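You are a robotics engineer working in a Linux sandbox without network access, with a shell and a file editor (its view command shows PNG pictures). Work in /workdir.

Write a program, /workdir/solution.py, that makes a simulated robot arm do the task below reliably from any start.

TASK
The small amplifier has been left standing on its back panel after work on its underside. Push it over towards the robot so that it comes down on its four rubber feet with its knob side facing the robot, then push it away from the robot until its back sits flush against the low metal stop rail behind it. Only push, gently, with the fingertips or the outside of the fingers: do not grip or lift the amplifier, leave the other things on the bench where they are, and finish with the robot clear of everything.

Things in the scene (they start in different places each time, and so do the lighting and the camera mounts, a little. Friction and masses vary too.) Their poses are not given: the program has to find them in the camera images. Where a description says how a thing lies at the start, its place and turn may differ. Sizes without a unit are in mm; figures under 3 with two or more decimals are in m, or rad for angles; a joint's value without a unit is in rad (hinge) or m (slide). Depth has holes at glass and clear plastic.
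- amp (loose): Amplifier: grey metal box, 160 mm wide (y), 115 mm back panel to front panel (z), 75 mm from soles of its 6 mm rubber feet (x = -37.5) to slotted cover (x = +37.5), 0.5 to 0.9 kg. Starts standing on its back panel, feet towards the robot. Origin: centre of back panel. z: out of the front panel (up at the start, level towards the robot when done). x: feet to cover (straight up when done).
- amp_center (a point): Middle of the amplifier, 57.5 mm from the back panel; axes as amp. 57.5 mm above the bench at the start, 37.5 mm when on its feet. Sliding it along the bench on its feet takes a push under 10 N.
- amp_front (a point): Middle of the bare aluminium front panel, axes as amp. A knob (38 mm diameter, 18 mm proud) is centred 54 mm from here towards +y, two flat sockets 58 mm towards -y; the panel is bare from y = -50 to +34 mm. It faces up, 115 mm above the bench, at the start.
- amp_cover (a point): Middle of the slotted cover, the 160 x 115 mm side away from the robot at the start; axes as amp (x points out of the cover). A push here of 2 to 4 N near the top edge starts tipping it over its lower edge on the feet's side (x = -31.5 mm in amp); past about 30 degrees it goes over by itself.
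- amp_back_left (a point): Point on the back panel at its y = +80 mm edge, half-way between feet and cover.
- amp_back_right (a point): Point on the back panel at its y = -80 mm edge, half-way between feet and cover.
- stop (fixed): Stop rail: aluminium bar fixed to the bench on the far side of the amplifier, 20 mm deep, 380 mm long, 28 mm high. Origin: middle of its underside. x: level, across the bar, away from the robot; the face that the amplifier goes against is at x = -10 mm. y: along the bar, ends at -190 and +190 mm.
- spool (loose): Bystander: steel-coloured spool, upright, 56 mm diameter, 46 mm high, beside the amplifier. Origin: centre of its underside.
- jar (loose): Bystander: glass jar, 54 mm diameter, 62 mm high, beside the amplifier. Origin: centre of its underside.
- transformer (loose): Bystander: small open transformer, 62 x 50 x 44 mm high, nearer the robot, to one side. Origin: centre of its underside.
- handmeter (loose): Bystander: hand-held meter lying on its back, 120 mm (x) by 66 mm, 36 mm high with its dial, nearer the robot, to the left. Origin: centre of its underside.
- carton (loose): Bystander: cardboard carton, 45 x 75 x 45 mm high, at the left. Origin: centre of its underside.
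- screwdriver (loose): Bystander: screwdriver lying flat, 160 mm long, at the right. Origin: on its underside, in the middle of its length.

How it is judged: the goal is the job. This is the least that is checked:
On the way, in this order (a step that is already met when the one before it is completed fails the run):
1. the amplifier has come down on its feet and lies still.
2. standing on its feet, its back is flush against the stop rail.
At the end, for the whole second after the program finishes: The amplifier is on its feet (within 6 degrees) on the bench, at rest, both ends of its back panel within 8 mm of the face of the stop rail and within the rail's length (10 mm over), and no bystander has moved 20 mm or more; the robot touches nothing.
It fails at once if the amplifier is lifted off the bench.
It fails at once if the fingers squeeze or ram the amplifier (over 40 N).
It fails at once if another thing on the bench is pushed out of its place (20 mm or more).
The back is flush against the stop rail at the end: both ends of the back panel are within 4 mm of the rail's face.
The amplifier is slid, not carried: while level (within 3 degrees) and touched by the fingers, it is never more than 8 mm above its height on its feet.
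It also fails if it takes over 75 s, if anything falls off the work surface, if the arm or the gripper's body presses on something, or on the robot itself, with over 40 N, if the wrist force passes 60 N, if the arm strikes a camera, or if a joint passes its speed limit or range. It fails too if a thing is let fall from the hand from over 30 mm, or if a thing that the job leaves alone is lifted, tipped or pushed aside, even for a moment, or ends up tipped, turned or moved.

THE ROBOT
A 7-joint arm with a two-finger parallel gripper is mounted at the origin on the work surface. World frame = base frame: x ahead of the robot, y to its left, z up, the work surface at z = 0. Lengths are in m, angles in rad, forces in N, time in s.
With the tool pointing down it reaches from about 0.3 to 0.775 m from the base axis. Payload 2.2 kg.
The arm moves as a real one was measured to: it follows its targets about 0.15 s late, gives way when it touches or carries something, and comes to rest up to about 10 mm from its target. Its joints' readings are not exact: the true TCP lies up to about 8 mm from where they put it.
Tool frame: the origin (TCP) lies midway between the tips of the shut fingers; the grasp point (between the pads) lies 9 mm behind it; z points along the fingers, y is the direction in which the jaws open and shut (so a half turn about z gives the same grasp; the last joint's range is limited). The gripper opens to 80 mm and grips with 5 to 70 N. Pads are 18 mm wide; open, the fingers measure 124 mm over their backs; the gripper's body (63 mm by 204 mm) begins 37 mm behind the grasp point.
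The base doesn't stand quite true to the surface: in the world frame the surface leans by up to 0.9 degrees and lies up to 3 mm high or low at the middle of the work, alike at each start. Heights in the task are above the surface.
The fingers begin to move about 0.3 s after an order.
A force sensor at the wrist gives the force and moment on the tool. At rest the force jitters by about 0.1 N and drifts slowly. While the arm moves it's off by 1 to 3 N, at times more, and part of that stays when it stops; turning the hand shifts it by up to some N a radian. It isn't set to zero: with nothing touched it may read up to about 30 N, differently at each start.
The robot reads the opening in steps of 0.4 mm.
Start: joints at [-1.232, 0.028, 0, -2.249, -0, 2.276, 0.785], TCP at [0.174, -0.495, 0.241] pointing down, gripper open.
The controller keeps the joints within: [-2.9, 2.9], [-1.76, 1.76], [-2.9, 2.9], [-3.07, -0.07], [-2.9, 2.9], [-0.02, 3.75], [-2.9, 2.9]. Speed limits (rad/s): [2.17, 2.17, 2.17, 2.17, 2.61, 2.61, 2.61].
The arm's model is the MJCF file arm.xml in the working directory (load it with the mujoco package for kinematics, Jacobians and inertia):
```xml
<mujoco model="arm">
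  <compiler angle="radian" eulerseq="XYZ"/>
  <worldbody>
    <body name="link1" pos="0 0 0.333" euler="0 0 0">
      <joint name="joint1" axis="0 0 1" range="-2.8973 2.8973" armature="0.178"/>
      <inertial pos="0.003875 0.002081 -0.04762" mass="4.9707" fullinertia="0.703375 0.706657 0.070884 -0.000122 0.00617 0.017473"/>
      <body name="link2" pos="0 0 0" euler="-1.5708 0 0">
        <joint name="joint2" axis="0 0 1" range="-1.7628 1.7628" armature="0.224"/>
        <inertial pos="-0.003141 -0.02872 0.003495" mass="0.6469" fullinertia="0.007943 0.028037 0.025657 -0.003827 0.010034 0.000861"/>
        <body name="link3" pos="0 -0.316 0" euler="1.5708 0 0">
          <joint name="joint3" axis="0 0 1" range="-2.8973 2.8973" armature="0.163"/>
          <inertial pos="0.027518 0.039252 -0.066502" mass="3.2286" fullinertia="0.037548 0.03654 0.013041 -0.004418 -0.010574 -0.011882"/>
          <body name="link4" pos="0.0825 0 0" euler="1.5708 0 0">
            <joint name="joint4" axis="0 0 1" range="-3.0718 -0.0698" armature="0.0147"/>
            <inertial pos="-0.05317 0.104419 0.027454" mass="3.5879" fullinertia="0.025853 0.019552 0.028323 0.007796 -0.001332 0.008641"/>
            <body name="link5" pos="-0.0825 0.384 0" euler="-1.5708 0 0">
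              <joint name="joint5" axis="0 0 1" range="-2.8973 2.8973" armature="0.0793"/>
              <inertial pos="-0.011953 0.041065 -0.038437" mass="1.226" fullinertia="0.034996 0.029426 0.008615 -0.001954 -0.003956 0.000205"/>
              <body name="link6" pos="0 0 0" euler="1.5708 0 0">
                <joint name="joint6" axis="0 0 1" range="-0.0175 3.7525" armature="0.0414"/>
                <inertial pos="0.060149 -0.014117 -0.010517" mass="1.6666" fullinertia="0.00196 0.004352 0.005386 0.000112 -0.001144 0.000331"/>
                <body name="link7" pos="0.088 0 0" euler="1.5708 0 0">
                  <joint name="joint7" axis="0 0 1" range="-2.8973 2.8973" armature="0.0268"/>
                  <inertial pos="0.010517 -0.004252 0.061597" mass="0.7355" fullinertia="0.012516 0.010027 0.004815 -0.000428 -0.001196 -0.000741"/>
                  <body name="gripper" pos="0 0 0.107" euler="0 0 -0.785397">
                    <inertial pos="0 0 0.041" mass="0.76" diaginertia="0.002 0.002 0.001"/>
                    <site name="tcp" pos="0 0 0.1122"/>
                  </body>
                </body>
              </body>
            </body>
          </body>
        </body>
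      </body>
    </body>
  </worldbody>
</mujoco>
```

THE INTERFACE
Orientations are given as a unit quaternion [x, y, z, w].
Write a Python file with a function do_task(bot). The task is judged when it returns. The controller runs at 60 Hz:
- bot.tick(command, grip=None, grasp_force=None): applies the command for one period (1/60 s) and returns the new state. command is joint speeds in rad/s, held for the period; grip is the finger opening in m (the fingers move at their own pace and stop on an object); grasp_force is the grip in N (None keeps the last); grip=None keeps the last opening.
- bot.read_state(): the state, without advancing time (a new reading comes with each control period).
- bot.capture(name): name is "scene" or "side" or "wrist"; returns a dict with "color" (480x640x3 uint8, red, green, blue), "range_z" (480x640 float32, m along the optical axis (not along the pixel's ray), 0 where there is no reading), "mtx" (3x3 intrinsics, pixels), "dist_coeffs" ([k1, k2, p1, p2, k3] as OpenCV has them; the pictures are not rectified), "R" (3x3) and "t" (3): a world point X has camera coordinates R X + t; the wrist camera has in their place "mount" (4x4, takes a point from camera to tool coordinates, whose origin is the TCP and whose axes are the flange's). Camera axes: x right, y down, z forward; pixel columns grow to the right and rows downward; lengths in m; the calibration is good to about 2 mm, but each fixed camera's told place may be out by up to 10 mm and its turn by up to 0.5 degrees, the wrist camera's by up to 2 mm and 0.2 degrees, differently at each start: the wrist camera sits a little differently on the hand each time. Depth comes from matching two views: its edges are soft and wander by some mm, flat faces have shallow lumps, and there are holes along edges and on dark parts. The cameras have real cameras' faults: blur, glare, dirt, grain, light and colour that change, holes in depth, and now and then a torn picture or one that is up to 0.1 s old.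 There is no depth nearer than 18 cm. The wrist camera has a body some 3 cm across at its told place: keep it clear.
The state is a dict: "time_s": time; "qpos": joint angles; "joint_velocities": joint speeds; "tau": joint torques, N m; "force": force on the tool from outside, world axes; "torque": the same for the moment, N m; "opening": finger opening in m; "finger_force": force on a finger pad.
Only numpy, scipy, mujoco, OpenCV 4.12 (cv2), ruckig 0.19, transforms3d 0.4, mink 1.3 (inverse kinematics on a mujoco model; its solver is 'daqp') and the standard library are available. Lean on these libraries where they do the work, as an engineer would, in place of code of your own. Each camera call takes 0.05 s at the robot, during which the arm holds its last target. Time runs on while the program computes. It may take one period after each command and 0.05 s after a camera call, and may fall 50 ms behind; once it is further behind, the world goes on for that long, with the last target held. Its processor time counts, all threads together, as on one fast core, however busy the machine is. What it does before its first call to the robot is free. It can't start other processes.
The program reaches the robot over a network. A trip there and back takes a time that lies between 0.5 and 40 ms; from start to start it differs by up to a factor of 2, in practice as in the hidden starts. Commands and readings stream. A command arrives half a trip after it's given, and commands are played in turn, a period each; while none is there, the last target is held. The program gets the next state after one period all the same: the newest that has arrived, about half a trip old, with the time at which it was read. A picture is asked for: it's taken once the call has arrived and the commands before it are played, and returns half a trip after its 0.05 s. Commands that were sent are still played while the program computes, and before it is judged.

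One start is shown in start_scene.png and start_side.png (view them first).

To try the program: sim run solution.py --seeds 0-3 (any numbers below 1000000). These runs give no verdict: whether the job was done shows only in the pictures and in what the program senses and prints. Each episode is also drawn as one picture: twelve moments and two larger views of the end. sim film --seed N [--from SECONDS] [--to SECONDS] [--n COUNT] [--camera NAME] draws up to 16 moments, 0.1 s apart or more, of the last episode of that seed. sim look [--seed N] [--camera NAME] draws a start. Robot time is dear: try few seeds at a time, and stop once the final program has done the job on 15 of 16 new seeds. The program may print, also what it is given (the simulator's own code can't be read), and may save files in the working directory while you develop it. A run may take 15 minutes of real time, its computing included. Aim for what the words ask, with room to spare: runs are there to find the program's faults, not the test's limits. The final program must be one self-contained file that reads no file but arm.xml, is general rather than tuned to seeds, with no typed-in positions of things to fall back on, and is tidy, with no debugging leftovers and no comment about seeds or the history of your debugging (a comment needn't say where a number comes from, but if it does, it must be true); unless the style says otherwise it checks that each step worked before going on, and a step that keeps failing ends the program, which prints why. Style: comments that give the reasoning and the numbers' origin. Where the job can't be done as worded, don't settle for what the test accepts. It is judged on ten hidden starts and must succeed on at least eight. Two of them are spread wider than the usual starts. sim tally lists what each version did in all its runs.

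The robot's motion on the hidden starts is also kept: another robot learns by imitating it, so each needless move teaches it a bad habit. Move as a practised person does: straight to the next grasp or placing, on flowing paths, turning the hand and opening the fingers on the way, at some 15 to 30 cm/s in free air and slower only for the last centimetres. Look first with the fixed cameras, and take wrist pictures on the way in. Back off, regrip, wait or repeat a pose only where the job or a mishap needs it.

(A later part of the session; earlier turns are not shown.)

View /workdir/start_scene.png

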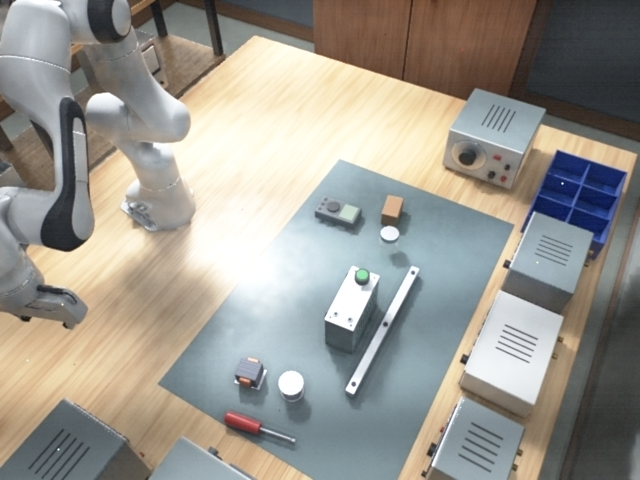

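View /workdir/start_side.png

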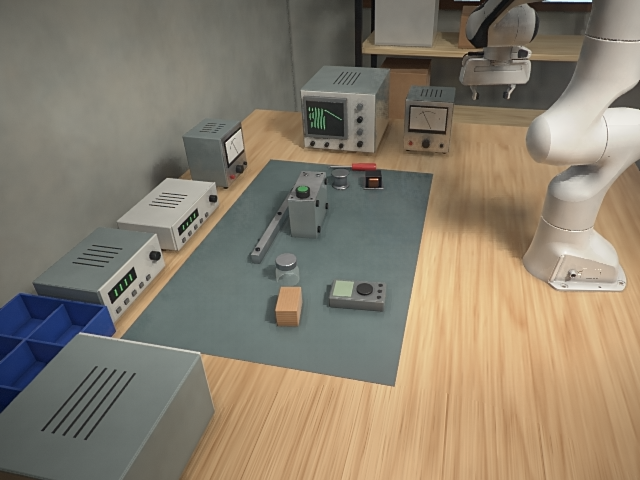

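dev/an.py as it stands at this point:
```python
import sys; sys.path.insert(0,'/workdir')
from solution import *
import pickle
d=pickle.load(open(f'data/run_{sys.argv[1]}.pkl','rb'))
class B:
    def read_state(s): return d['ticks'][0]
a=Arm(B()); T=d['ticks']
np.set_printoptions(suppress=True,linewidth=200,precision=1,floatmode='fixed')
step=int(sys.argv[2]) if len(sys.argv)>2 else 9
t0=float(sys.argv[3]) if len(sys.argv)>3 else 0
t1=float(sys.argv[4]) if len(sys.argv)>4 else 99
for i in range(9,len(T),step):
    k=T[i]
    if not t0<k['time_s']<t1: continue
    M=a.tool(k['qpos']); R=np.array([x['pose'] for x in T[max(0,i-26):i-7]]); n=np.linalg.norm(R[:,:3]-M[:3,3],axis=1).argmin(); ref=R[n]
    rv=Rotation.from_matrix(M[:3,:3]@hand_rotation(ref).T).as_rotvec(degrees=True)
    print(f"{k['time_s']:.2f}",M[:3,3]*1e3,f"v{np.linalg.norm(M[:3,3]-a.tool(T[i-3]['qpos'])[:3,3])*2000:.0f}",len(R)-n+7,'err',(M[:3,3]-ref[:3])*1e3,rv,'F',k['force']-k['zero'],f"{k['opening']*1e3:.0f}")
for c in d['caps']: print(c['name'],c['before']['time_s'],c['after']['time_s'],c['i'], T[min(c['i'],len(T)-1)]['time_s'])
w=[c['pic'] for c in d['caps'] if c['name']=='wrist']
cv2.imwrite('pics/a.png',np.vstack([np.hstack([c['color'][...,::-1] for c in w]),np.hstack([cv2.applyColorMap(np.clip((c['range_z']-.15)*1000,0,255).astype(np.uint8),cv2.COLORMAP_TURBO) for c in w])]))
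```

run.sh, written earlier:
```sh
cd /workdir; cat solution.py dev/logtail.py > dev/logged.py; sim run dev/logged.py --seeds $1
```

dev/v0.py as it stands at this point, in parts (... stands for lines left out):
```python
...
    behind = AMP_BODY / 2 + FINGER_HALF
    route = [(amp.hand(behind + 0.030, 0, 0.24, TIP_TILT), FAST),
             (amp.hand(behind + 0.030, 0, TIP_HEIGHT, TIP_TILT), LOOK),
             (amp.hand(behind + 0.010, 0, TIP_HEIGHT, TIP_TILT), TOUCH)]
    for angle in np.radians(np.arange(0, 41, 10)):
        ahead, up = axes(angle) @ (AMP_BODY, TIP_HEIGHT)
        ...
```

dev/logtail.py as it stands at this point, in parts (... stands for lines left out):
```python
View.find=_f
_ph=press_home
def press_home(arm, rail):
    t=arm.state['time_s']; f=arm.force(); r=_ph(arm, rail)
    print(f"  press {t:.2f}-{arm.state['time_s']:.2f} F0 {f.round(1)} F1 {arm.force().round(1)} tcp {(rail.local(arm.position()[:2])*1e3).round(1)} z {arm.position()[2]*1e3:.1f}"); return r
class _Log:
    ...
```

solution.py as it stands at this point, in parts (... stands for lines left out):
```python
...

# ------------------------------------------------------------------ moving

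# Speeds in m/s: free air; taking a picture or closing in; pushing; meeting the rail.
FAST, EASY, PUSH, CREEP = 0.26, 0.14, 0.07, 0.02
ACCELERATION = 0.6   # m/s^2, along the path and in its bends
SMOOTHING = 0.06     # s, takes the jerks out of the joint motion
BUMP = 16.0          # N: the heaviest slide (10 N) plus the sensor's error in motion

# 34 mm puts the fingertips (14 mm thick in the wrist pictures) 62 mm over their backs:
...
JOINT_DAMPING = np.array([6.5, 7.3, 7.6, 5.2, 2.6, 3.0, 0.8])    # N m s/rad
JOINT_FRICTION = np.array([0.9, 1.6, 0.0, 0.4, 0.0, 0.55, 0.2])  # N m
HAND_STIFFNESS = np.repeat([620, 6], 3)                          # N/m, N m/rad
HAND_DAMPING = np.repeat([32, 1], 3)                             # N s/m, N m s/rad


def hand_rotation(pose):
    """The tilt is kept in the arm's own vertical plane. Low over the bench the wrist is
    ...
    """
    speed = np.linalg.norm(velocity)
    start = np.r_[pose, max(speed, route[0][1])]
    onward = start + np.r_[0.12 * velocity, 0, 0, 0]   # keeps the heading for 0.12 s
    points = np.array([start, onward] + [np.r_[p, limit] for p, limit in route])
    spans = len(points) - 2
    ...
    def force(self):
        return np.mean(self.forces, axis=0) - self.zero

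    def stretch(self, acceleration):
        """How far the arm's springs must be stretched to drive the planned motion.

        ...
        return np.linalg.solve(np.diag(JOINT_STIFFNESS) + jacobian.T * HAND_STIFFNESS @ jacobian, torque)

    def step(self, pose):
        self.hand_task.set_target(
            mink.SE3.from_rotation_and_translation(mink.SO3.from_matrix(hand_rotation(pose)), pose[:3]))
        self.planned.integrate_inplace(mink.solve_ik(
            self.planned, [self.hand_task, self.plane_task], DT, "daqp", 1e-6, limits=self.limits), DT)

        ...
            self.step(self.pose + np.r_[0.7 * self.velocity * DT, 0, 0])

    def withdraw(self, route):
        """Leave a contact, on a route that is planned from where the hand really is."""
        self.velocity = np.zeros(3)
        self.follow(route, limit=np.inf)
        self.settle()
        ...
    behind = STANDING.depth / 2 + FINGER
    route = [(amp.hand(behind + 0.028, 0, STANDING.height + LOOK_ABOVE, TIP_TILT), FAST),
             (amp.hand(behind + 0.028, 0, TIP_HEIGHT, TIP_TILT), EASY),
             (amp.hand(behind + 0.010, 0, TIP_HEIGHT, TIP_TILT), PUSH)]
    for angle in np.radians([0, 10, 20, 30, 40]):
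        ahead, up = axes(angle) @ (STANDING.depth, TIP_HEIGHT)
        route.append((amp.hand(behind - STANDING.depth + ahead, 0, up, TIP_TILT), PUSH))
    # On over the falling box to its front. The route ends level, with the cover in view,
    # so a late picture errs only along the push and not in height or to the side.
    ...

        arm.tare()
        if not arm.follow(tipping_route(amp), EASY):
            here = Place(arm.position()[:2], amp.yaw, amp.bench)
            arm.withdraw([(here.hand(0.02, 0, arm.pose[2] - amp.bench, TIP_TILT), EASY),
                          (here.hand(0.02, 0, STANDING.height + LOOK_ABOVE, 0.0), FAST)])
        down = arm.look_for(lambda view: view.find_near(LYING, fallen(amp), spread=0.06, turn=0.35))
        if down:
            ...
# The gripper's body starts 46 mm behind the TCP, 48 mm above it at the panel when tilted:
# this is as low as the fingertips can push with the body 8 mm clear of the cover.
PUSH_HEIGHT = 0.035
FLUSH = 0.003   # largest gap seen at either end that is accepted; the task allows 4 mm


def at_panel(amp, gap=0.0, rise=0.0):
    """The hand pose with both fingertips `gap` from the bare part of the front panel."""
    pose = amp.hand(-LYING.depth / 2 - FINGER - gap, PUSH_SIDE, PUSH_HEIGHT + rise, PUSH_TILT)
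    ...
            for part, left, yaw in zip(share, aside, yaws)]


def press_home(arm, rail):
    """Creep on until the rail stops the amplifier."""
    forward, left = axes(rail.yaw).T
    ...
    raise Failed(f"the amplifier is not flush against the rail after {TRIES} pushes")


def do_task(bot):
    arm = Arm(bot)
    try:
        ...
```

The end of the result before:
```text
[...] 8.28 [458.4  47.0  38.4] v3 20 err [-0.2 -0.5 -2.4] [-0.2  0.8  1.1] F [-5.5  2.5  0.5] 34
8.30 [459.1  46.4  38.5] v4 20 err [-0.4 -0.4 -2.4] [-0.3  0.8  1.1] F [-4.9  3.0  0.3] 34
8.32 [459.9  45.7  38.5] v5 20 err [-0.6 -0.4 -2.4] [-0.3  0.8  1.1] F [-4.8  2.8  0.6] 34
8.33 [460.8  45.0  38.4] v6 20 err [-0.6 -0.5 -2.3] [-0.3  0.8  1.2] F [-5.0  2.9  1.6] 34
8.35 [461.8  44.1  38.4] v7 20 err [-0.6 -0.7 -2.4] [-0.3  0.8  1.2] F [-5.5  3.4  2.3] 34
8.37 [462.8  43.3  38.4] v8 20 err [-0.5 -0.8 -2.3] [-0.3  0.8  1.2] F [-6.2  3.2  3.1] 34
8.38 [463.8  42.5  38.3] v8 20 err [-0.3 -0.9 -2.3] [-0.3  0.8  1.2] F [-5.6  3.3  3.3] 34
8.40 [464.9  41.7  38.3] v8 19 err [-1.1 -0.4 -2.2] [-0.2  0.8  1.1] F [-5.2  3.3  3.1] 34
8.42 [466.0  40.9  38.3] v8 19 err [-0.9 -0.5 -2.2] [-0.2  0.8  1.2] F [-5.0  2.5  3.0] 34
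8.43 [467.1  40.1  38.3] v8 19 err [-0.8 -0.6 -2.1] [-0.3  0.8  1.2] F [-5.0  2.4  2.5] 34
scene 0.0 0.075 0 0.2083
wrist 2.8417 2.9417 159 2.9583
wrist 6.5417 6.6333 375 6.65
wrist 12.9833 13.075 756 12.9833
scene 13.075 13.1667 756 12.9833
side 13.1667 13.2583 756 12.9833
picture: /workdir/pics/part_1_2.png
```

View /workdir/pics/part_1_2.png

```bash
cd /workdir; cat > dev/c.py <<'E'
import sys; sys.path.insert(0,'/workdir')
from solution import *
import pickle
np.set_printoptions(suppress=True,linewidth=200,precision=3)
d=pickle.load(open(f'data/run_{sys.argv[1]}.pkl','rb')); T=d['ticks']
class B:
    def read_state(s): return T[0]
a=Arm(B()); t=np.array([k['time_s'] for k in T])
def av(x,key): i=np.searchsorted(t,x); return np.mean([k[key] for k in T[i-3:i+3]],0)
for x in (8.18,8.6,9.5,10.4,11.2):
    q=av(x,'qpos'); M=a.tool(q); J=a.measured.get_frame_jacobian('tcp','site'); K=np.diag(JOINT_STIFFNESS)+J.T*HAND_STIFFNESS@J
    Jw=M[:3,:3]@J[:3]; C=Jw@np.linalg.solve(K,Jw.T)*1e3
    F=av(x,'force')-av(7.98,'force'); Tq=av(x,'torque')-av(7.98,'torque')
    print(x,'C mm/N',C[0],C[2],'F',F,'T',Tq,'tool F',F@M[:3,:3],'T',Tq@M[:3,:3])
E
python dev/c.py 455512
```

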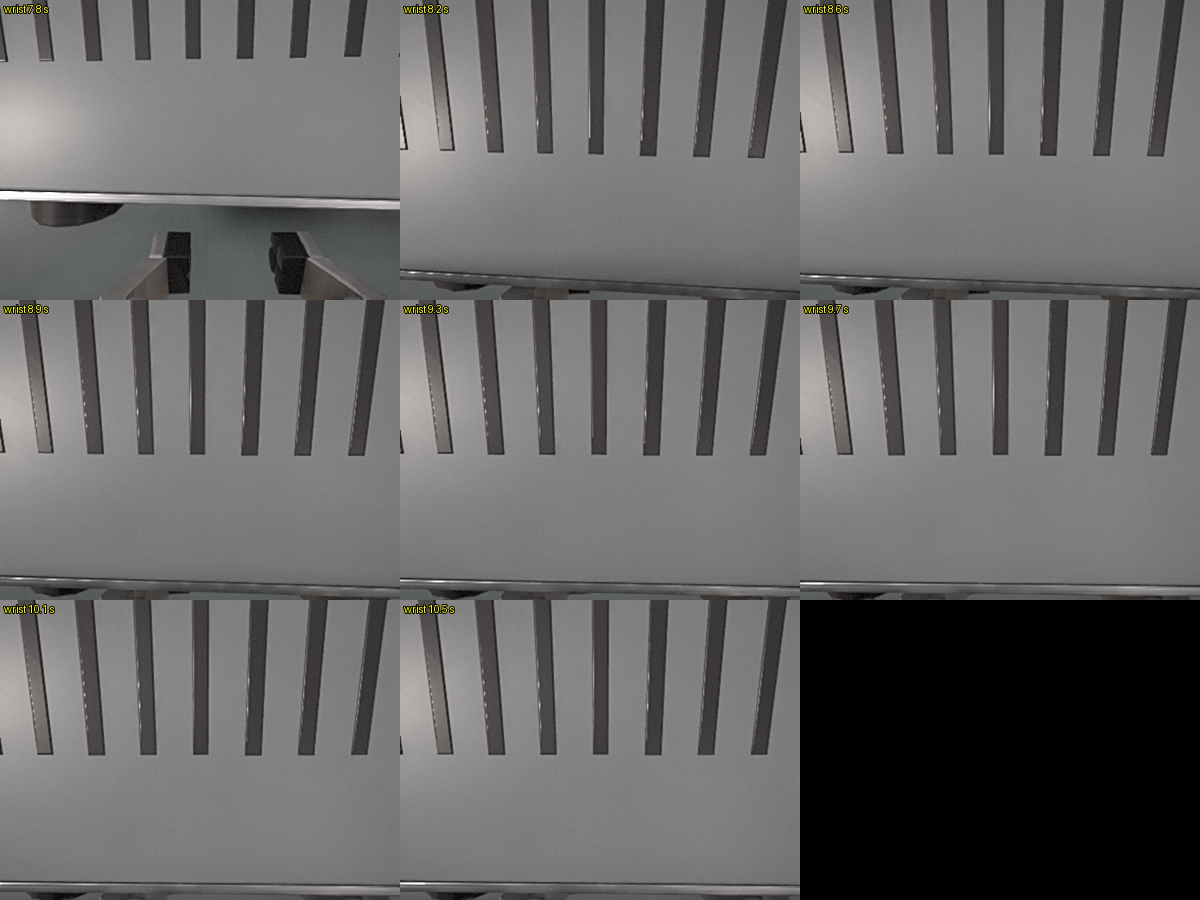

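```text
8.18 C mm/N [ 1.238 -0.016  0.328] [0.328 0.035 0.981] F [-8.792  3.743  7.802] T [0.728 1.673 0.024] tool F [-8.28  -1.129 -9.075] T [ 0.104 -1.817  0.126]
8.6 C mm/N [ 1.227 -0.012  0.329] [0.329 0.023 1.009] F [-5.707  2.892  2.523] T [0.717 1.21  0.153] tool F [-5.843 -1.354 -3.366] T [ 0.365 -1.367 -0.023]
9.5 C mm/N [ 1.196 -0.001  0.328] [0.328 0.002 1.08 ] F [-7.272  2.483  4.38 ] T [0.644 1.467 0.142] tool F [-6.774 -1.578 -5.464] T [ 0.451 -1.543 -0.036]
10.4 C mm/N [1.171 0.003 0.327] [ 0.327 -0.004  1.125] F [-7.808  0.85   4.249] T [0.264 1.542 0.1  ] tool F [-7.086 -0.135 -5.432] T [ 0.121 -1.562 -0.058]
11.2 C mm/N [1.169 0.004 0.325] [ 0.325 -0.004  1.134] F [-17.59    1.185   8.183] T [0.405 3.514 0.342] tool F [-16.355   0.488 -10.491] T [ 0.088 -3.541 -0.287]
```

```bash
cd /workdir; python - <<'E'
s=open('solution.py').read()
def rep(a,b):
    global s
    assert s.count(a)==1,a
    s=s.replace(a,b)
rep('''# Speeds in m/s: free air; taking a picture or closing in; pushing; meeting the rail.
FAST, EASY, PUSH, CREEP = 0.26, 0.14, 0.07, 0.02''','''# Speeds in m/s: free air; closing in; pushing; first touch; meeting the rail.
FAST, EASY, PUSH, TOUCH, CREEP = 0.26, 0.15, 0.08, 0.045, 0.02''')
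rep('''BUMP = 16.0          # N: the heaviest slide (10 N) plus the sensor's error in motion''','''BUMP = 12.0          # N: well over the tipping push (4 N) plus the sensor's error (3 N)''')
rep('''N s/m, N m s/rad
''','''N s/m, N m s/rad
SAG = 0.00033   # m/N: by those springs, how far the fingertips dip as they push outwards
''')
rep('''0.12 * velocity, 0, 0, 0]   # keeps the heading for 0.12 s''','''0.18 * velocity, 0, 0, 0]   # the new route grows out of the old''')
rep('''    def stretch(self''','''    def push(self):
        """The force with which the hand pushes straight ahead."""
        return -self.force()[:2] @ axes(self.pose[3])[:, 0]

    def stretch(self''')
rep('''        self.hand_task.set_target(
            mink.SE3.from_rotation_and_translation(mink.SO3.from_matrix(hand_rotation(pose)), pose[:3]))
''','''        """Command one period's motion to the pose."""
        # Left to dip, the fingertips would bear down on the box and add to its friction.
        position = pose[:3] + (0, 0, SAG * max(self.push(), 0))
        self.hand_task.set_target(
            mink.SE3.from_rotation_and_translation(mink.SO3.from_matrix(hand_rotation(pose)), position))
''')
rep('''(amp.hand(behind + 0.010, 0, TIP_HEIGHT, TIP_TILT), PUSH)]''','''(amp.hand(behind + 0.010, 0, TIP_HEIGHT, TIP_TILT), TOUCH)]''')
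rep('''up, TIP_TILT), PUSH))''','''up, TIP_TILT), PUSH if angle else TOUCH))''')
rep('''        """Leave a contact, on a route that is planned from where the hand really is."""
''','''        """Leave a contact. The force is not watched: it starts high and can only fall."""
''')
rep('''            here = Place(arm.position()[:2], amp.yaw, amp.bench)
            arm.withdraw([(here.hand(0.02, 0, arm.pose[2] - amp.bench, TIP_TILT), EASY),
''','''            here = Place(arm.position()[:2], amp.yaw, amp.bench)
            arm.withdraw([(here.hand(0.02, 0, arm.position()[2] - amp.bench, TIP_TILT), EASY),
''')
a=s.index('def at_panel('); b=s.index('def do_task')
s=s[:a]+'''def at_panel(amp, height, gap=0.0):
    """The hand pose with both fingertips `gap` from the bare part of the front panel."""
    return amp.hand(-LYING.depth / 2 - FINGER - gap, PUSH_SIDE, height, PUSH_TILT)


def slide_places(amp, rail):
    """The amplifier's way to 5 mm short of the rail, turning square to it as it goes."""
    start = rail.local(amp.xy)
    travel = -(RAIL.depth + LYING.depth) / 2 - 0.005 - start[0]
    if travel < 0.02:
        return [amp]   # no room to steer: the rail will square it
    share = np.linspace(0, 1, 9)
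    # Square with an eighth of the way left, so that no corner meets the rail first.
    yaws = (amp.yaw - rail.yaw) * np.clip(1 - share / 0.875, 0, 1)
    # A box pushed from behind turns only if it also skids towards the outside of the
    # bend. Skidding 60 mm a radian (about half its depth) keeps the line of the push
    # between the fingertips, and 0.3 rad of skid asks little of their friction.
    stride = travel / (len(share) - 1)
    skid = np.clip(-0.060 * np.diff(yaws) / stride, -0.3, 0.3)
    aside = start[1] + np.r_[0, np.cumsum(np.tan((yaws[1:] + yaws[:-1]) / 2 + skid)) * stride]
    room = (RAIL.width - LYING.width) / 2 - 0.020   # end 20 mm inside the rail's length
    aside += (np.clip(aside[-1], -room, room) - aside[-1]) * share
    return [Place(rail.world(start[0] + travel * part, left), rail.yaw + yaw, amp.bench)
            for part, left, yaw in zip(share, aside, yaws)]


def push_along(arm, places, height):
    """Slide the amplifier through the places; return the force that it took."""
    route = [(at_panel(place, height), PUSH if k else TOUCH) for k, place in enumerate(places)]
    pushes = [0.0]
    for pose in flow(arm.pose, arm.velocity, route, CREEP):
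        arm.step(pose)
        pushes.append(arm.push())
        if pushes[-1] > FIRMEST:
            break   # the rail has come early
    return np.median(pushes)


def press_home(arm, rail, firm):
    """Creep on until the amplifier stands still under a push of `firm` newtons."""
    forward, left = axes(rail.yaw).T
    track = deque(maxlen=round(0.2 / DT))
    # 80 mm covers a swing about one corner and the arm's give of 1.2 mm a newton.
    for _ in range(round(0.080 / CREEP / DT)):
        track.append(arm.position()[:2] @ forward)
        if arm.push() > firm + 4 or (arm.push() > firm and np.ptp(track) < 0.0005):
            return
        # Yield to a sideways force beyond the sensor's error, at 3 mm/s a newton, or
        # friction could wedge the box askew between the fingertips and the rail.
        side = arm.force()[:2] @ left
        give = 0.003 * (side - np.clip(side, -3, 3))
        arm.step(arm.pose + np.r_[(CREEP * forward + give * left) * DT, 0, 0, 0])


def leave_panel(arm, amp):
    """Back off, rise to where the camera sees box and rail; return the box's likely place.

    The arm is sprung against the panel: rising before it is clear would drag the box up.
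    """
    here = Place(arm.position()[:2], arm.pose[3], amp.bench)
    height = arm.position()[2] - amp.bench
    arm.withdraw([(here.hand(-0.005, 0, height, PUSH_TILT), EASY),
                  (here.hand(-0.030, 0, height, PUSH_TILT), EASY),
                  (here.hand(-0.030, 0, height + 0.06, PUSH_TILT), FAST),
                  (here.hand(0.025, 0, LYING.height + LOOK_ABOVE, PUSH_TILT), FAST)])
    return replace(here, xy=here.world(FINGER + LYING.depth / 2, -PUSH_SIDE))


def find_both(view, amp, rail):
    """Amplifier and rail from one picture, so that the camera's errors cancel in the gap."""
    found = view.find_near(LYING, amp), view.find_near(RAIL, rail, spread=0.03, turn=0.05)
    return found if all(found) else None


def slide_home(arm, amp, rail):
    """Push the amplifier flush against the rail; return the gaps seen at its two ends."""
    for attempt in range(TRIES):
        places = slide_places(amp, rail)
        # Turned out of the arm's plane the hand rolls a little: keep its low end clear too.
        roll = max(abs(hand_rotation(at_panel(place, 0.0))[2, 1]) for place in places)
        height = PUSH_HEIGHT + roll * LYING.width / 2
        # Come down 32 mm from the panel, which is 14 mm clear of the knob.
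        if arm.follow([(at_panel(amp, height + 0.11, 0.032), FAST), (at_panel(amp, height, 0.032), EASY),
                       (at_panel(amp, height, 0.008), TOUCH)], TOUCH):
            arm.tare()
            sliding = push_along(arm, places, height)
            # Swinging the box about a corner takes up to 1.8 times the sliding force (the
            # feet's distance from the corner over the fingers' lever); 3 N is sensor error.
            press_home(arm, rail, FIRMEST if attempt else np.clip(1.8 * sliding + 3, 10, FIRMEST))
            amp = leave_panel(arm, amp)
        else:
            leave_panel(arm, amp)   # a bump on the way down: the box is where it was

        found = arm.look_for(lambda view: find_both(view, amp, rail))
        if not found:
            raise Failed("after the push the wrist camera does not show the amplifier on its feet by the rail")
        amp, rail = found
        ends = np.array([rail.local(amp.world(LYING.depth / 2, side * LYING.width / 2)) for side in (1, -1)])
        gaps = -RAIL.depth / 2 - ends[:, 0]
        if gaps.max() < FLUSH:
            if np.abs(ends[:, 1]).max() > RAIL.width / 2 + 0.010:
                raise Failed("the amplifier is against the rail but sticks out past its end")
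            return gaps
        print(f"Not flush yet: gaps of {gaps[0] * 1e3:.1f} and {gaps[1] * 1e3:.1f} mm.")
    raise Failed(f"the amplifier is not flush against the rail after {TRIES} pushes")


'''+s[b:]
rep('''FLUSH = 0.003   # largest gap seen at either end that is accepted; the task allows 4 mm
''','''FIRMEST = 18.0   # N: 1.8 times the heaviest slide, and under half of what counts as ramming
FLUSH = 0.003    # largest gap seen at either end that is accepted; the task allows 4 mm
''')
open('solution.py','w').write(s)
s=open('dev/logtail.py').read()
s=s.replace('def press_home(arm, rail):','def press_home(arm, rail, firm):').replace('_ph(arm, rail)','_ph(arm, rail, firm)').replace('F0 {','firm {firm:.1f} F0 {')
open('dev/logtail.py','w').write(s)
E
bash dev/run.sh 3-5
```

```text
seed 3: ran (14.44 s, 0.13 s of it while the program computed)
  peaks (forces smoothed over 0.04 s; joint_speed as a share of its limit): {'wrist_N': 13.05, 'joint_speed': 0.51}
  printed:
      find 0.115 [588.3   6.5] -9.9 z-4.3 0.056s
      find 0.028 [694.8  19.3] 1.6 z-5.1 0.258s
      find 0.115 [596.7   6.9] -9.8 z1.4 0.024s
      find 0.075 [496.9  26.9] -9.9 z2.3 0.033s
      press 9.83-11.03 firm 10.0 F0 [-3.7  0.5  0.6] F1 [-10.1  -0.8   0.6] tcp [-134.1  -18. ] z 38.5
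      find 0.075 [637.4   9. ] 1.8 z2.3 0.031s
      find 0.028 [704.5  17.7] 1.8 z2.5 0.040s
    Done: on its feet, with gaps to the rail of -0.1 and -0.3 mm.
    T 12.9417
    log 449921
seed 4: ran (13.86 s, 0.14 s of it while the program computed)
  peaks (forces smoothed over 0.04 s; joint_speed as a share of its limit): {'wrist_N': 11.66, 'joint_speed': 0.62}
  printed:
      find 0.115 [634.8 -71.3] -17.2 z2.9 0.052s
      find 0.028 [724.8 -66.4] -5.5 z1.6 0.254s
      find 0.115 [650.9 -73.5] -16.1 z-1.9 0.024s
      find 0.075 [553.1 -43.4] -15.8 z-0.2 0.048s
      press 9.46-10.53 firm 10.0 F0 [-3.4  0.8  0.5] F1 [-10.1  -0.3   0.8] tcp [-135.   -20.1] z 36.0
      find 0.075 [673.7 -73.1] -4.8 z-0.9 0.028s
      find 0.028 [741.9 -70.3] -5.0 z-0.7 0.020s
    Done: on its feet, with gaps to the rail of 0.5 and -0.1 mm.
    T 12.4
    log 438014
seed 5: ran (14.42 s, 0.16 s of it while the program computed)
  peaks (forces smoothed over 0.04 s; joint_speed as a share of its limit): {'wrist_N': 11.43, 'joint_speed': 0.52}
  printed:
      find 0.115 [576.5 109.1] -16.7 z-3.4 0.028s
      find 0.028 [689.7 121.6] -2.8 z-5.0 0.176s
      find 0.115 [592.6 112.3] -18.0 z-0.1 0.025s
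      find 0.075 [496.5 147.1] -18.0 z1.1 0.056s
      press 10.25-11.08 firm 10.0 F0 [-3.5 -0.6  0.6] F1 [-10.1  -1.3   1.5] tcp [-140.   -28.6] z 42.8
      find 0.075 [635.3 109.3] -2.3 z0.9 0.036s
      find 0.028 [703.6 120.9] -2.4 z1.3 0.032s
    Done: on its feet, with gaps to the rail of 0.3 and 0.1 mm.
    T 12.95
    log 459844
seed 3 drawn, picture: /workdir/pics/film_11_3.png
seed 4 drawn, picture: /workdir/pics/film_11_4.png
seed 5 drawn, picture: /workdir/pics/film_11_5.png
3 run
```

View /workdir/pics/film_11_5.png

```bash
cd /workdir; python dev/an.py 459844 7 2.8; python dev/c.py 459844 >/dev/null
```

View /workdir/pics/a.png

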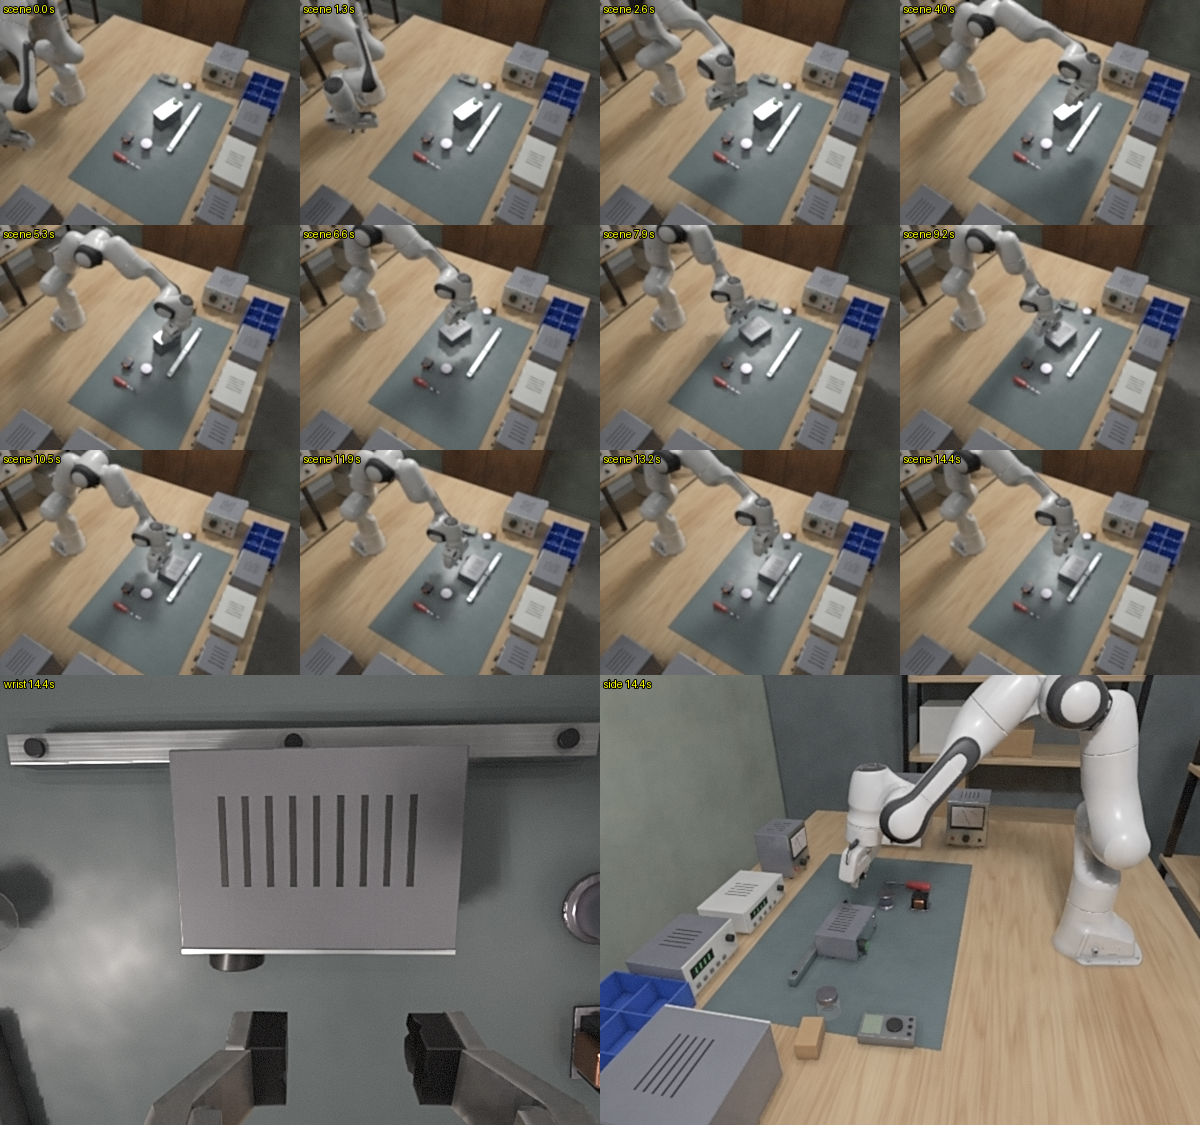

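```text
2.84 [492.0 -21.9 229.8] v26 11 err [ 0.9  0.3 -3.3] [0.0 0.4 0.1] F [ 0.2 -1.4 -0.3] 34
2.96 [508.9   3.0 229.2] v26 11 err [ 1.0  0.2 -3.5] [-0.0  0.3  0.1] F [ 1.2 -1.1  0.4] 34
3.08 [525.4  27.9 228.9] v26 11 err [ 0.8  0.2 -3.4] [-0.0  0.3  0.1] F [-0.1  0.2 -0.6] 34
3.27 [550.3  64.8 228.4] v20 8 err [ 3.3  3.6 -3.4] [-0.0  0.3  0.5] F [-0.1  2.2  2.0] 34
3.38 [558.2  74.6 226.7] v8 9 err [ 1.3 -1.3 -4.8] [-0.1  0.5  0.2] F [-0.5  0.7  0.2] 34
3.50 [567.9  81.3 227.8] v12 11 err [ 1.4 -3.4 -3.7] [-0.1  0.5  0.2] F [-1.8 -0.4 -0.7] 34
3.62 [584.7  89.3 230.5] v18 11 err [-0.7 -3.1 -1.4] [-0.0  0.3  0.0] F [-2.6  1.3 -0.8] 34
3.73 [608.8  93.0 232.3] v22 12 err [ 1.1 -1.2 -0.4] [-0.0  0.4 -0.0] F [ 1.4  1.6 -0.3] 34
3.85 [630.8  92.6 229.3] v18 11 err [-0.7  0.0 -1.9] [-0.0  0.2 -0.0] F [ 1.1 -0.5 -0.3] 34
3.97 [645.8  91.1 218.8] v16 10 err [-1.2 -0.2 -1.8] [-0.0  0.2 -0.1] F [1.2 0.6 0.8] 34
4.08 [654.8  90.6 201.7] v17 10 err [-1.3 -0.0 -1.5] [-0.1  0.4 -0.2] F [1.8 0.5 1.1] 34
4.20 [657.8  90.6 178.6] v21 10 err [-2.5  0.3  0.5] [-0.1  0.9 -0.1] F [0.0 0.4 0.6] 34
4.32 [660.0  90.9 155.0] v20 10 err [-0.5  0.6  0.8] [-0.1  0.8 -0.1] F [-0.2  0.4  0.6] 34
4.43 [659.7  90.9 133.1] v18 10 err [-0.1  0.4  0.5] [-0.1  0.7 -0.1] F [0.9 1.2 0.2] 34
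4.55 [657.9  90.6 114.4] v15 10 err [-0.2 -0.4  0.5] [-0.1  0.6 -0.1] F [-1.2 -0.1 -0.5] 34
4.67 [655.2  91.0 101.8] v9 10 err [ 0.5 -1.2 -0.1] [-0.1  0.4 -0.1] F [ 0.5  0.5 -1.7] 34
4.78 [652.0  93.4  97.8] v4 13 err [-0.2  0.4 -2.1] [-0.0  0.2  0.1] F [-0.4 -0.1 -0.6] 34
4.90 [645.9  96.8  98.3] v7 14 err [ 0.1  1.7 -1.6] [-0.0  0.1  0.1] F [-0.3  1.5 -0.6] 34
5.02 [639.2  98.7  99.7] v6 12 err [ 0.8  1.3 -0.2] [-0.0  0.1  0.1] F [-0.2  1.3 -0.5] 34
5.13 [633.5  99.6 101.2] v5 12 err [0.1 0.6 0.2] [-0.0  0.2  0.1] F [0.4 0.4 0.2] 34
5.25 [628.4 101.0 103.4] v5 12 err [ 0.3  0.2 -0.0] [-0.0  0.1  0.1] F [ 1.3  0.1 -0.4] 34
5.37 [623.8 102.6 106.5] v5 14 err [-0.1  0.5  0.6] [ 0.0 -0.1  0.0] F [ 1.8 -0.2 -0.8] 34
5.48 [617.3 104.9 110.2] v7 14 err [0.3 0.6 0.7] [ 0.0 -0.2 -0.0] F [ 1.8 -0.8 -0.4] 34
5.60 [609.2 107.8 114.2] v8 14 err [0.1 0.8 1.1] [ 0.0 -0.2 -0.0] F [ 2.3 -0.5  0.1] 34
5.72 [600.4 110.8 117.6] v9 13 err [0.9 0.7 1.2] [ 0.0 -0.2 -0.1] F [1.3 0.3 1.7] 34
5.83 [591.3 113.9 120.2] v8 13 err [0.5 1.0 1.6] [ 0.0 -0.2 -0.1] F [ 0.8 -0.4  2.8] 34
5.95 [582.0 117.0 121.7] v9 12 err [1.2 0.9 1.5] [ 0.0 -0.1 -0.0] F [-0.1  0.2  1.6] 34
6.07 [572.0 120.1 121.2] v9 12 err [0.0 1.1 0.4] [-0.0  0.0 -0.0] F [ 0.3 -0.1  0.2] 34
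6.18 [563.2 122.7 121.8] v8 12 err [-0.3  1.1 -0.2] [ 0.0 -0.1 -0.0] F [ 0.1 -0.2 -0.6] 34
6.30 [555.8 124.5 127.6] v9 12 err [ 0.3  1.0 -0.3] [ 0.0 -0.1 -0.0] F [-1.0  0.7 -1.0] 34
6.42 [547.7 126.0 137.6] v12 12 err [0.6 0.7 1.1] [ 0.0 -0.2 -0.0] F [ 0.6  0.5 -0.8] 34
6.53 [538.0 127.8 150.2] v14 11 err [1.8 0.5 0.6] [ 0.0 -0.1  0.0] F [ 0.7  0.4 -1.9] 34
6.65 [526.4 130.1 165.0] v17 11 err [1.6 0.8 0.6] [ 0.0 -0.1  0.0] F [1.9 1.2 0.7] 34
6.77 [510.2 134.0 180.7] v21 11 err [1.9 1.1 0.5] [ 0.1 -0.2  0.0] F [-1.3 -0.7 -0.2] 34
6.97 [471.7 143.3 195.3] v20 8 err [-5.4  1.8  1.5] [ 0.2 -0.6  0.1] F [-1.9  1.2 -1.0] 34
7.08 [457.5 144.9 196.2] v10 8 err [ 0.2 -2.9  1.6] [ 0.1 -0.5  0.0] F [-1.2 -0.5  0.1] 34
7.20 [443.7 149.6 191.8] v15 11 err [-1.3 -2.5 -0.3] [ 0.1 -0.5 -0.1] F [-1.0  0.9  1.1] 34
7.32 [426.4 157.7 180.4] v20 11 err [ 0.2 -1.3 -1.4] [-0.0 -0.0 -0.0] F [-0.2  1.3  0.5] 34
7.43 [410.7 163.6 165.3] v19 10 err [-0.8 -1.6  1.4] [-0.2  0.3 -0.0] F [-0.9  0.3  1.6] 34
7.55 [401.9 166.7 142.9] v22 11 err [-2.6 -1.4 -0.8] [-0.2  0.5 -0.0] F [-2.3  0.2  1.2] 34
7.67 [398.6 167.9 115.1] v24 11 err [-2.2 -1.8 -1.5] [-0.3  0.6 -0.1] F [-1.3  0.8 -0.3] 34
7.78 [397.5 167.6  88.5] v22 10 err [-3.1 -2.2 -0.2] [-0.3  0.6 -0.1] F [-0.5  0.1 -0.1] 34
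7.90 [399.7 168.3  67.2] v17 10 err [-3.4 -0.7 -0.7] [-0.2  0.6 -0.1] F [ 0.7  1.1 -0.7] 34
8.02 [405.5 167.5  51.7] v13 11 err [-2.5  0.1 -2.7] [-0.2  0.7 -0.1] F [ 0.2  1.8 -1.1] 34
8.13 [414.1 164.5  43.3] v10 11 err [-2.2 -0.3 -2.9] [-0.2  0.7 -0.1] F [ 0.1 -0.8  0.3] 34
8.25 [422.5 161.9  41.9] v7 11 err [-0.6 -0.6 -2.8] [-0.1  0.4 -0.1] F [ 0.2 -0.0  0.8] 34
8.37 [427.3 160.7  42.2] v2 12 err [-0.4 -0.3 -2.4] [-0.1  0.3 -0.0] F [-4.2 -0.1  3.7] 34
8.48 [427.6 160.6  42.2] v0 19 err [-0.1 -0.4 -2.4] [-0.2  0.4  0.2] F [-5.4  0.5  3.4] 34
8.60 [430.5 158.6  42.8] v4 21 err [-0.6 -1.4 -1.7] [-0.3  0.4  0.7] F [-3.3  1.3 -0.4] 34
8.72 [437.0 153.9  43.2] v7 16 err [-0.8 -1.8 -1.5] [-0.3  0.5  0.6] F [-1.7 -0.2 -0.7] 34
8.83 [444.8 149.1  42.4] v8 14 err [-1.3 -1.5 -2.3] [-0.3  0.6  0.5] F [-3.9  0.8  3.0] 34
8.95 [452.6 145.4  42.4] v7 14 err [-1.1 -0.8 -2.3] [-0.3  0.5  0.5] F [-3.7  1.0  1.4] 34
9.07 [460.6 141.1  42.5] v8 15 err [ 0.0 -1.2 -2.3] [-0.3  0.6  0.7] F [-3.5  0.0  0.2] 34
9.18 [468.8 136.6  42.4] v8 14 err [-0.9 -0.7 -2.3] [-0.3  0.6  0.6] F [-3.5  0.4  1.2] 34
9.30 [477.0 132.5  42.4] v8 14 err [-0.9 -0.6 -2.3] [-0.3  0.6  0.6] F [-3.5 -0.1  0.7] 34
9.42 [485.2 128.5  42.4] v8 14 err [-0.9 -0.6 -2.3] [-0.3  0.6  0.6] F [-3.8  0.9  0.3] 34
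9.53 [493.4 124.6  42.4] v8 14 err [-1.0 -0.5 -2.3] [-0.3  0.6  0.6] F [-3.7 -0.4 -0.1] 34
9.65 [501.7 120.9  42.5] v8 15 err [ 0.2 -1.1 -2.3] [-0.3  0.6  0.7] F [-2.8 -0.4  1.0] 34
9.77 [510.1 117.2  42.4] v8 15 err [ 0.2 -1.1 -2.3] [-0.3  0.6  0.7] F [-2.9 -1.1  1.2] 34
9.88 [518.5 113.8  42.4] v8 15 err [ 0.2 -1.0 -2.3] [-0.3  0.6  0.7] F [-4.3  0.1  1.0] 34
10.00 [527.0 110.6  42.4] v8 15 err [ 0.1 -0.9 -2.3] [-0.3  0.7  0.7] F [-4.0 -0.2  0.9] 34
10.12 [535.6 107.4  42.5] v8 15 err [ 0.2 -0.9 -2.3] [-0.3  0.7  0.7] F [-3.2 -0.1  0.6] 34
10.23 [544.4 105.1  42.5] v8 15 err [ 0.3 -0.4 -2.3] [-0.2  0.7  0.4] F [-3.2 -0.9  0.3] 34
10.35 [553.5 103.9  42.5] v8 15 err [ 0.1 -0.1 -2.3] [-0.2  0.8  0.3] F [-4.0 -0.3  0.7] 34
10.47 [560.7 103.5  42.5] v5 16 err [-0.6  0.3 -2.3] [-0.1  0.7  0.1] F [-2.9 -0.3  0.4] 34
10.58 [563.6 103.7  42.4] v2 21 err [ 0.0  0.7 -2.3] [-0.1  0.6  0.1] F [-3.5 -1.4  0.8] 34
10.70 [564.1 103.7  42.4] v0 26 err [-1.0  0.7 -2.4] [-0.1  0.7  0.1] F [-6.6 -1.6  2.3] 34
10.82 [564.2 103.7  42.5] v0 26 err [-3.3  0.8 -2.2] [-0.2  0.9  0.1] F [-7.2 -1.7  1.3] 34
10.93 [564.5 103.1  42.7] v0 26 err [-5.3  0.4 -2.1] [-0.2  1.2  0.0] F [-8.8 -0.9  1.0] 34
11.05 [564.6 103.1  42.7] v0 26 err [-7.6  0.5 -2.0] [-0.2  1.5  0.0] F [-10.2  -1.4   1.7] 34
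11.17 [564.6 103.1  42.9] v0 26 err [-9.8  0.6 -1.9] [-0.3  1.8  0.0] F [-11.5  -1.5   1.0] 34
11.28 [564.6 103.1  42.9] v0 26 err [-12.2   0.7  -1.8] [-0.3  1.9  0.0] F [-11.5  -1.7   0.7] 34
11.40 [564.2 103.0  42.8] v0 8 err [-8.4  0.3 -1.1] [-0.3  1.8  0.0] F [-3.8  0.1 -1.5] 34
11.52 [562.0 103.0  43.7] v4 10 err [ 0.1 -0.3  0.6] [-0.1  0.6  0.0] F [ 0.8 -0.7  1.4] 34
11.63 [551.1 103.1  42.6] v11 12 err [ 0.5 -0.7 -0.1] [-0.1  0.2  0.1] F [-0.2 -0.6  1.5] 34
11.75 [541.2 103.8  43.8] v8 12 err [-0.3 -0.4 -0.9] [-0.1  0.1  0.1] F [-1.6 -1.3 -0.9] 34
11.87 [539.1 104.5  55.7] v13 12 err [2.8 0.0 0.9] [ 0.1 -0.5  0.2] F [-0.6 -2.0  0.6] 34
11.98 [539.9 104.7  75.9] v19 11 err [ 5.1  0.1 -0.6] [ 0.1 -0.7  0.2] F [-0.4 -0.8 -0.2] 34
12.10 [543.2 105.2  99.4] v21 11 err [2.8 0.9 0.6] [ 0.1 -0.5  0.2] F [-0.3  0.1  1.2] 34
12.22 [551.9 105.2 125.1] v24 11 err [0.7 1.4 0.3] [ 0.1 -0.3  0.0] F [ 0.3 -1.1  2.8] 34
12.33 [564.5 104.0 150.9] v24 11 err [ 0.2  0.8 -0.2] [ 0.1 -0.1 -0.1] F [-1.5  0.3  2.8] 34
12.45 [576.7 102.9 172.5] v20 11 err [ 0.2  0.3 -1.0] [ 0.0  0.0 -0.1] F [-0.1 -1.3  1.5] 34
12.57 [585.4 102.7 186.5] v12 12 err [ 1.4  0.5 -0.1] [ 0.0  0.0 -0.2] F [ 0.3 -1.1  1.4] 34
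12.68 [589.9 103.2 192.9] v5 13 err [ 1.4  1.2 -1.3] [ 0.1 -0.0 -0.2] F [-0.3 -1.2  1.4] 34
12.80 [590.7 103.3 193.9] v0 19 err [ 1.8  1.4 -1.1] [ 0.1 -0.0 -0.2] F [-0.5 -0.9  0.9] 34
scene 0.0 0.0667 0 0.2417
wrist 3.125 3.2 174 3.2167
wrist 6.8 6.8833 390 6.9
wrist 12.8667 12.95 749 12.8667
scene 12.95 13.0333 749 12.8667
side 13.0333 13.1083 749 12.8667
```

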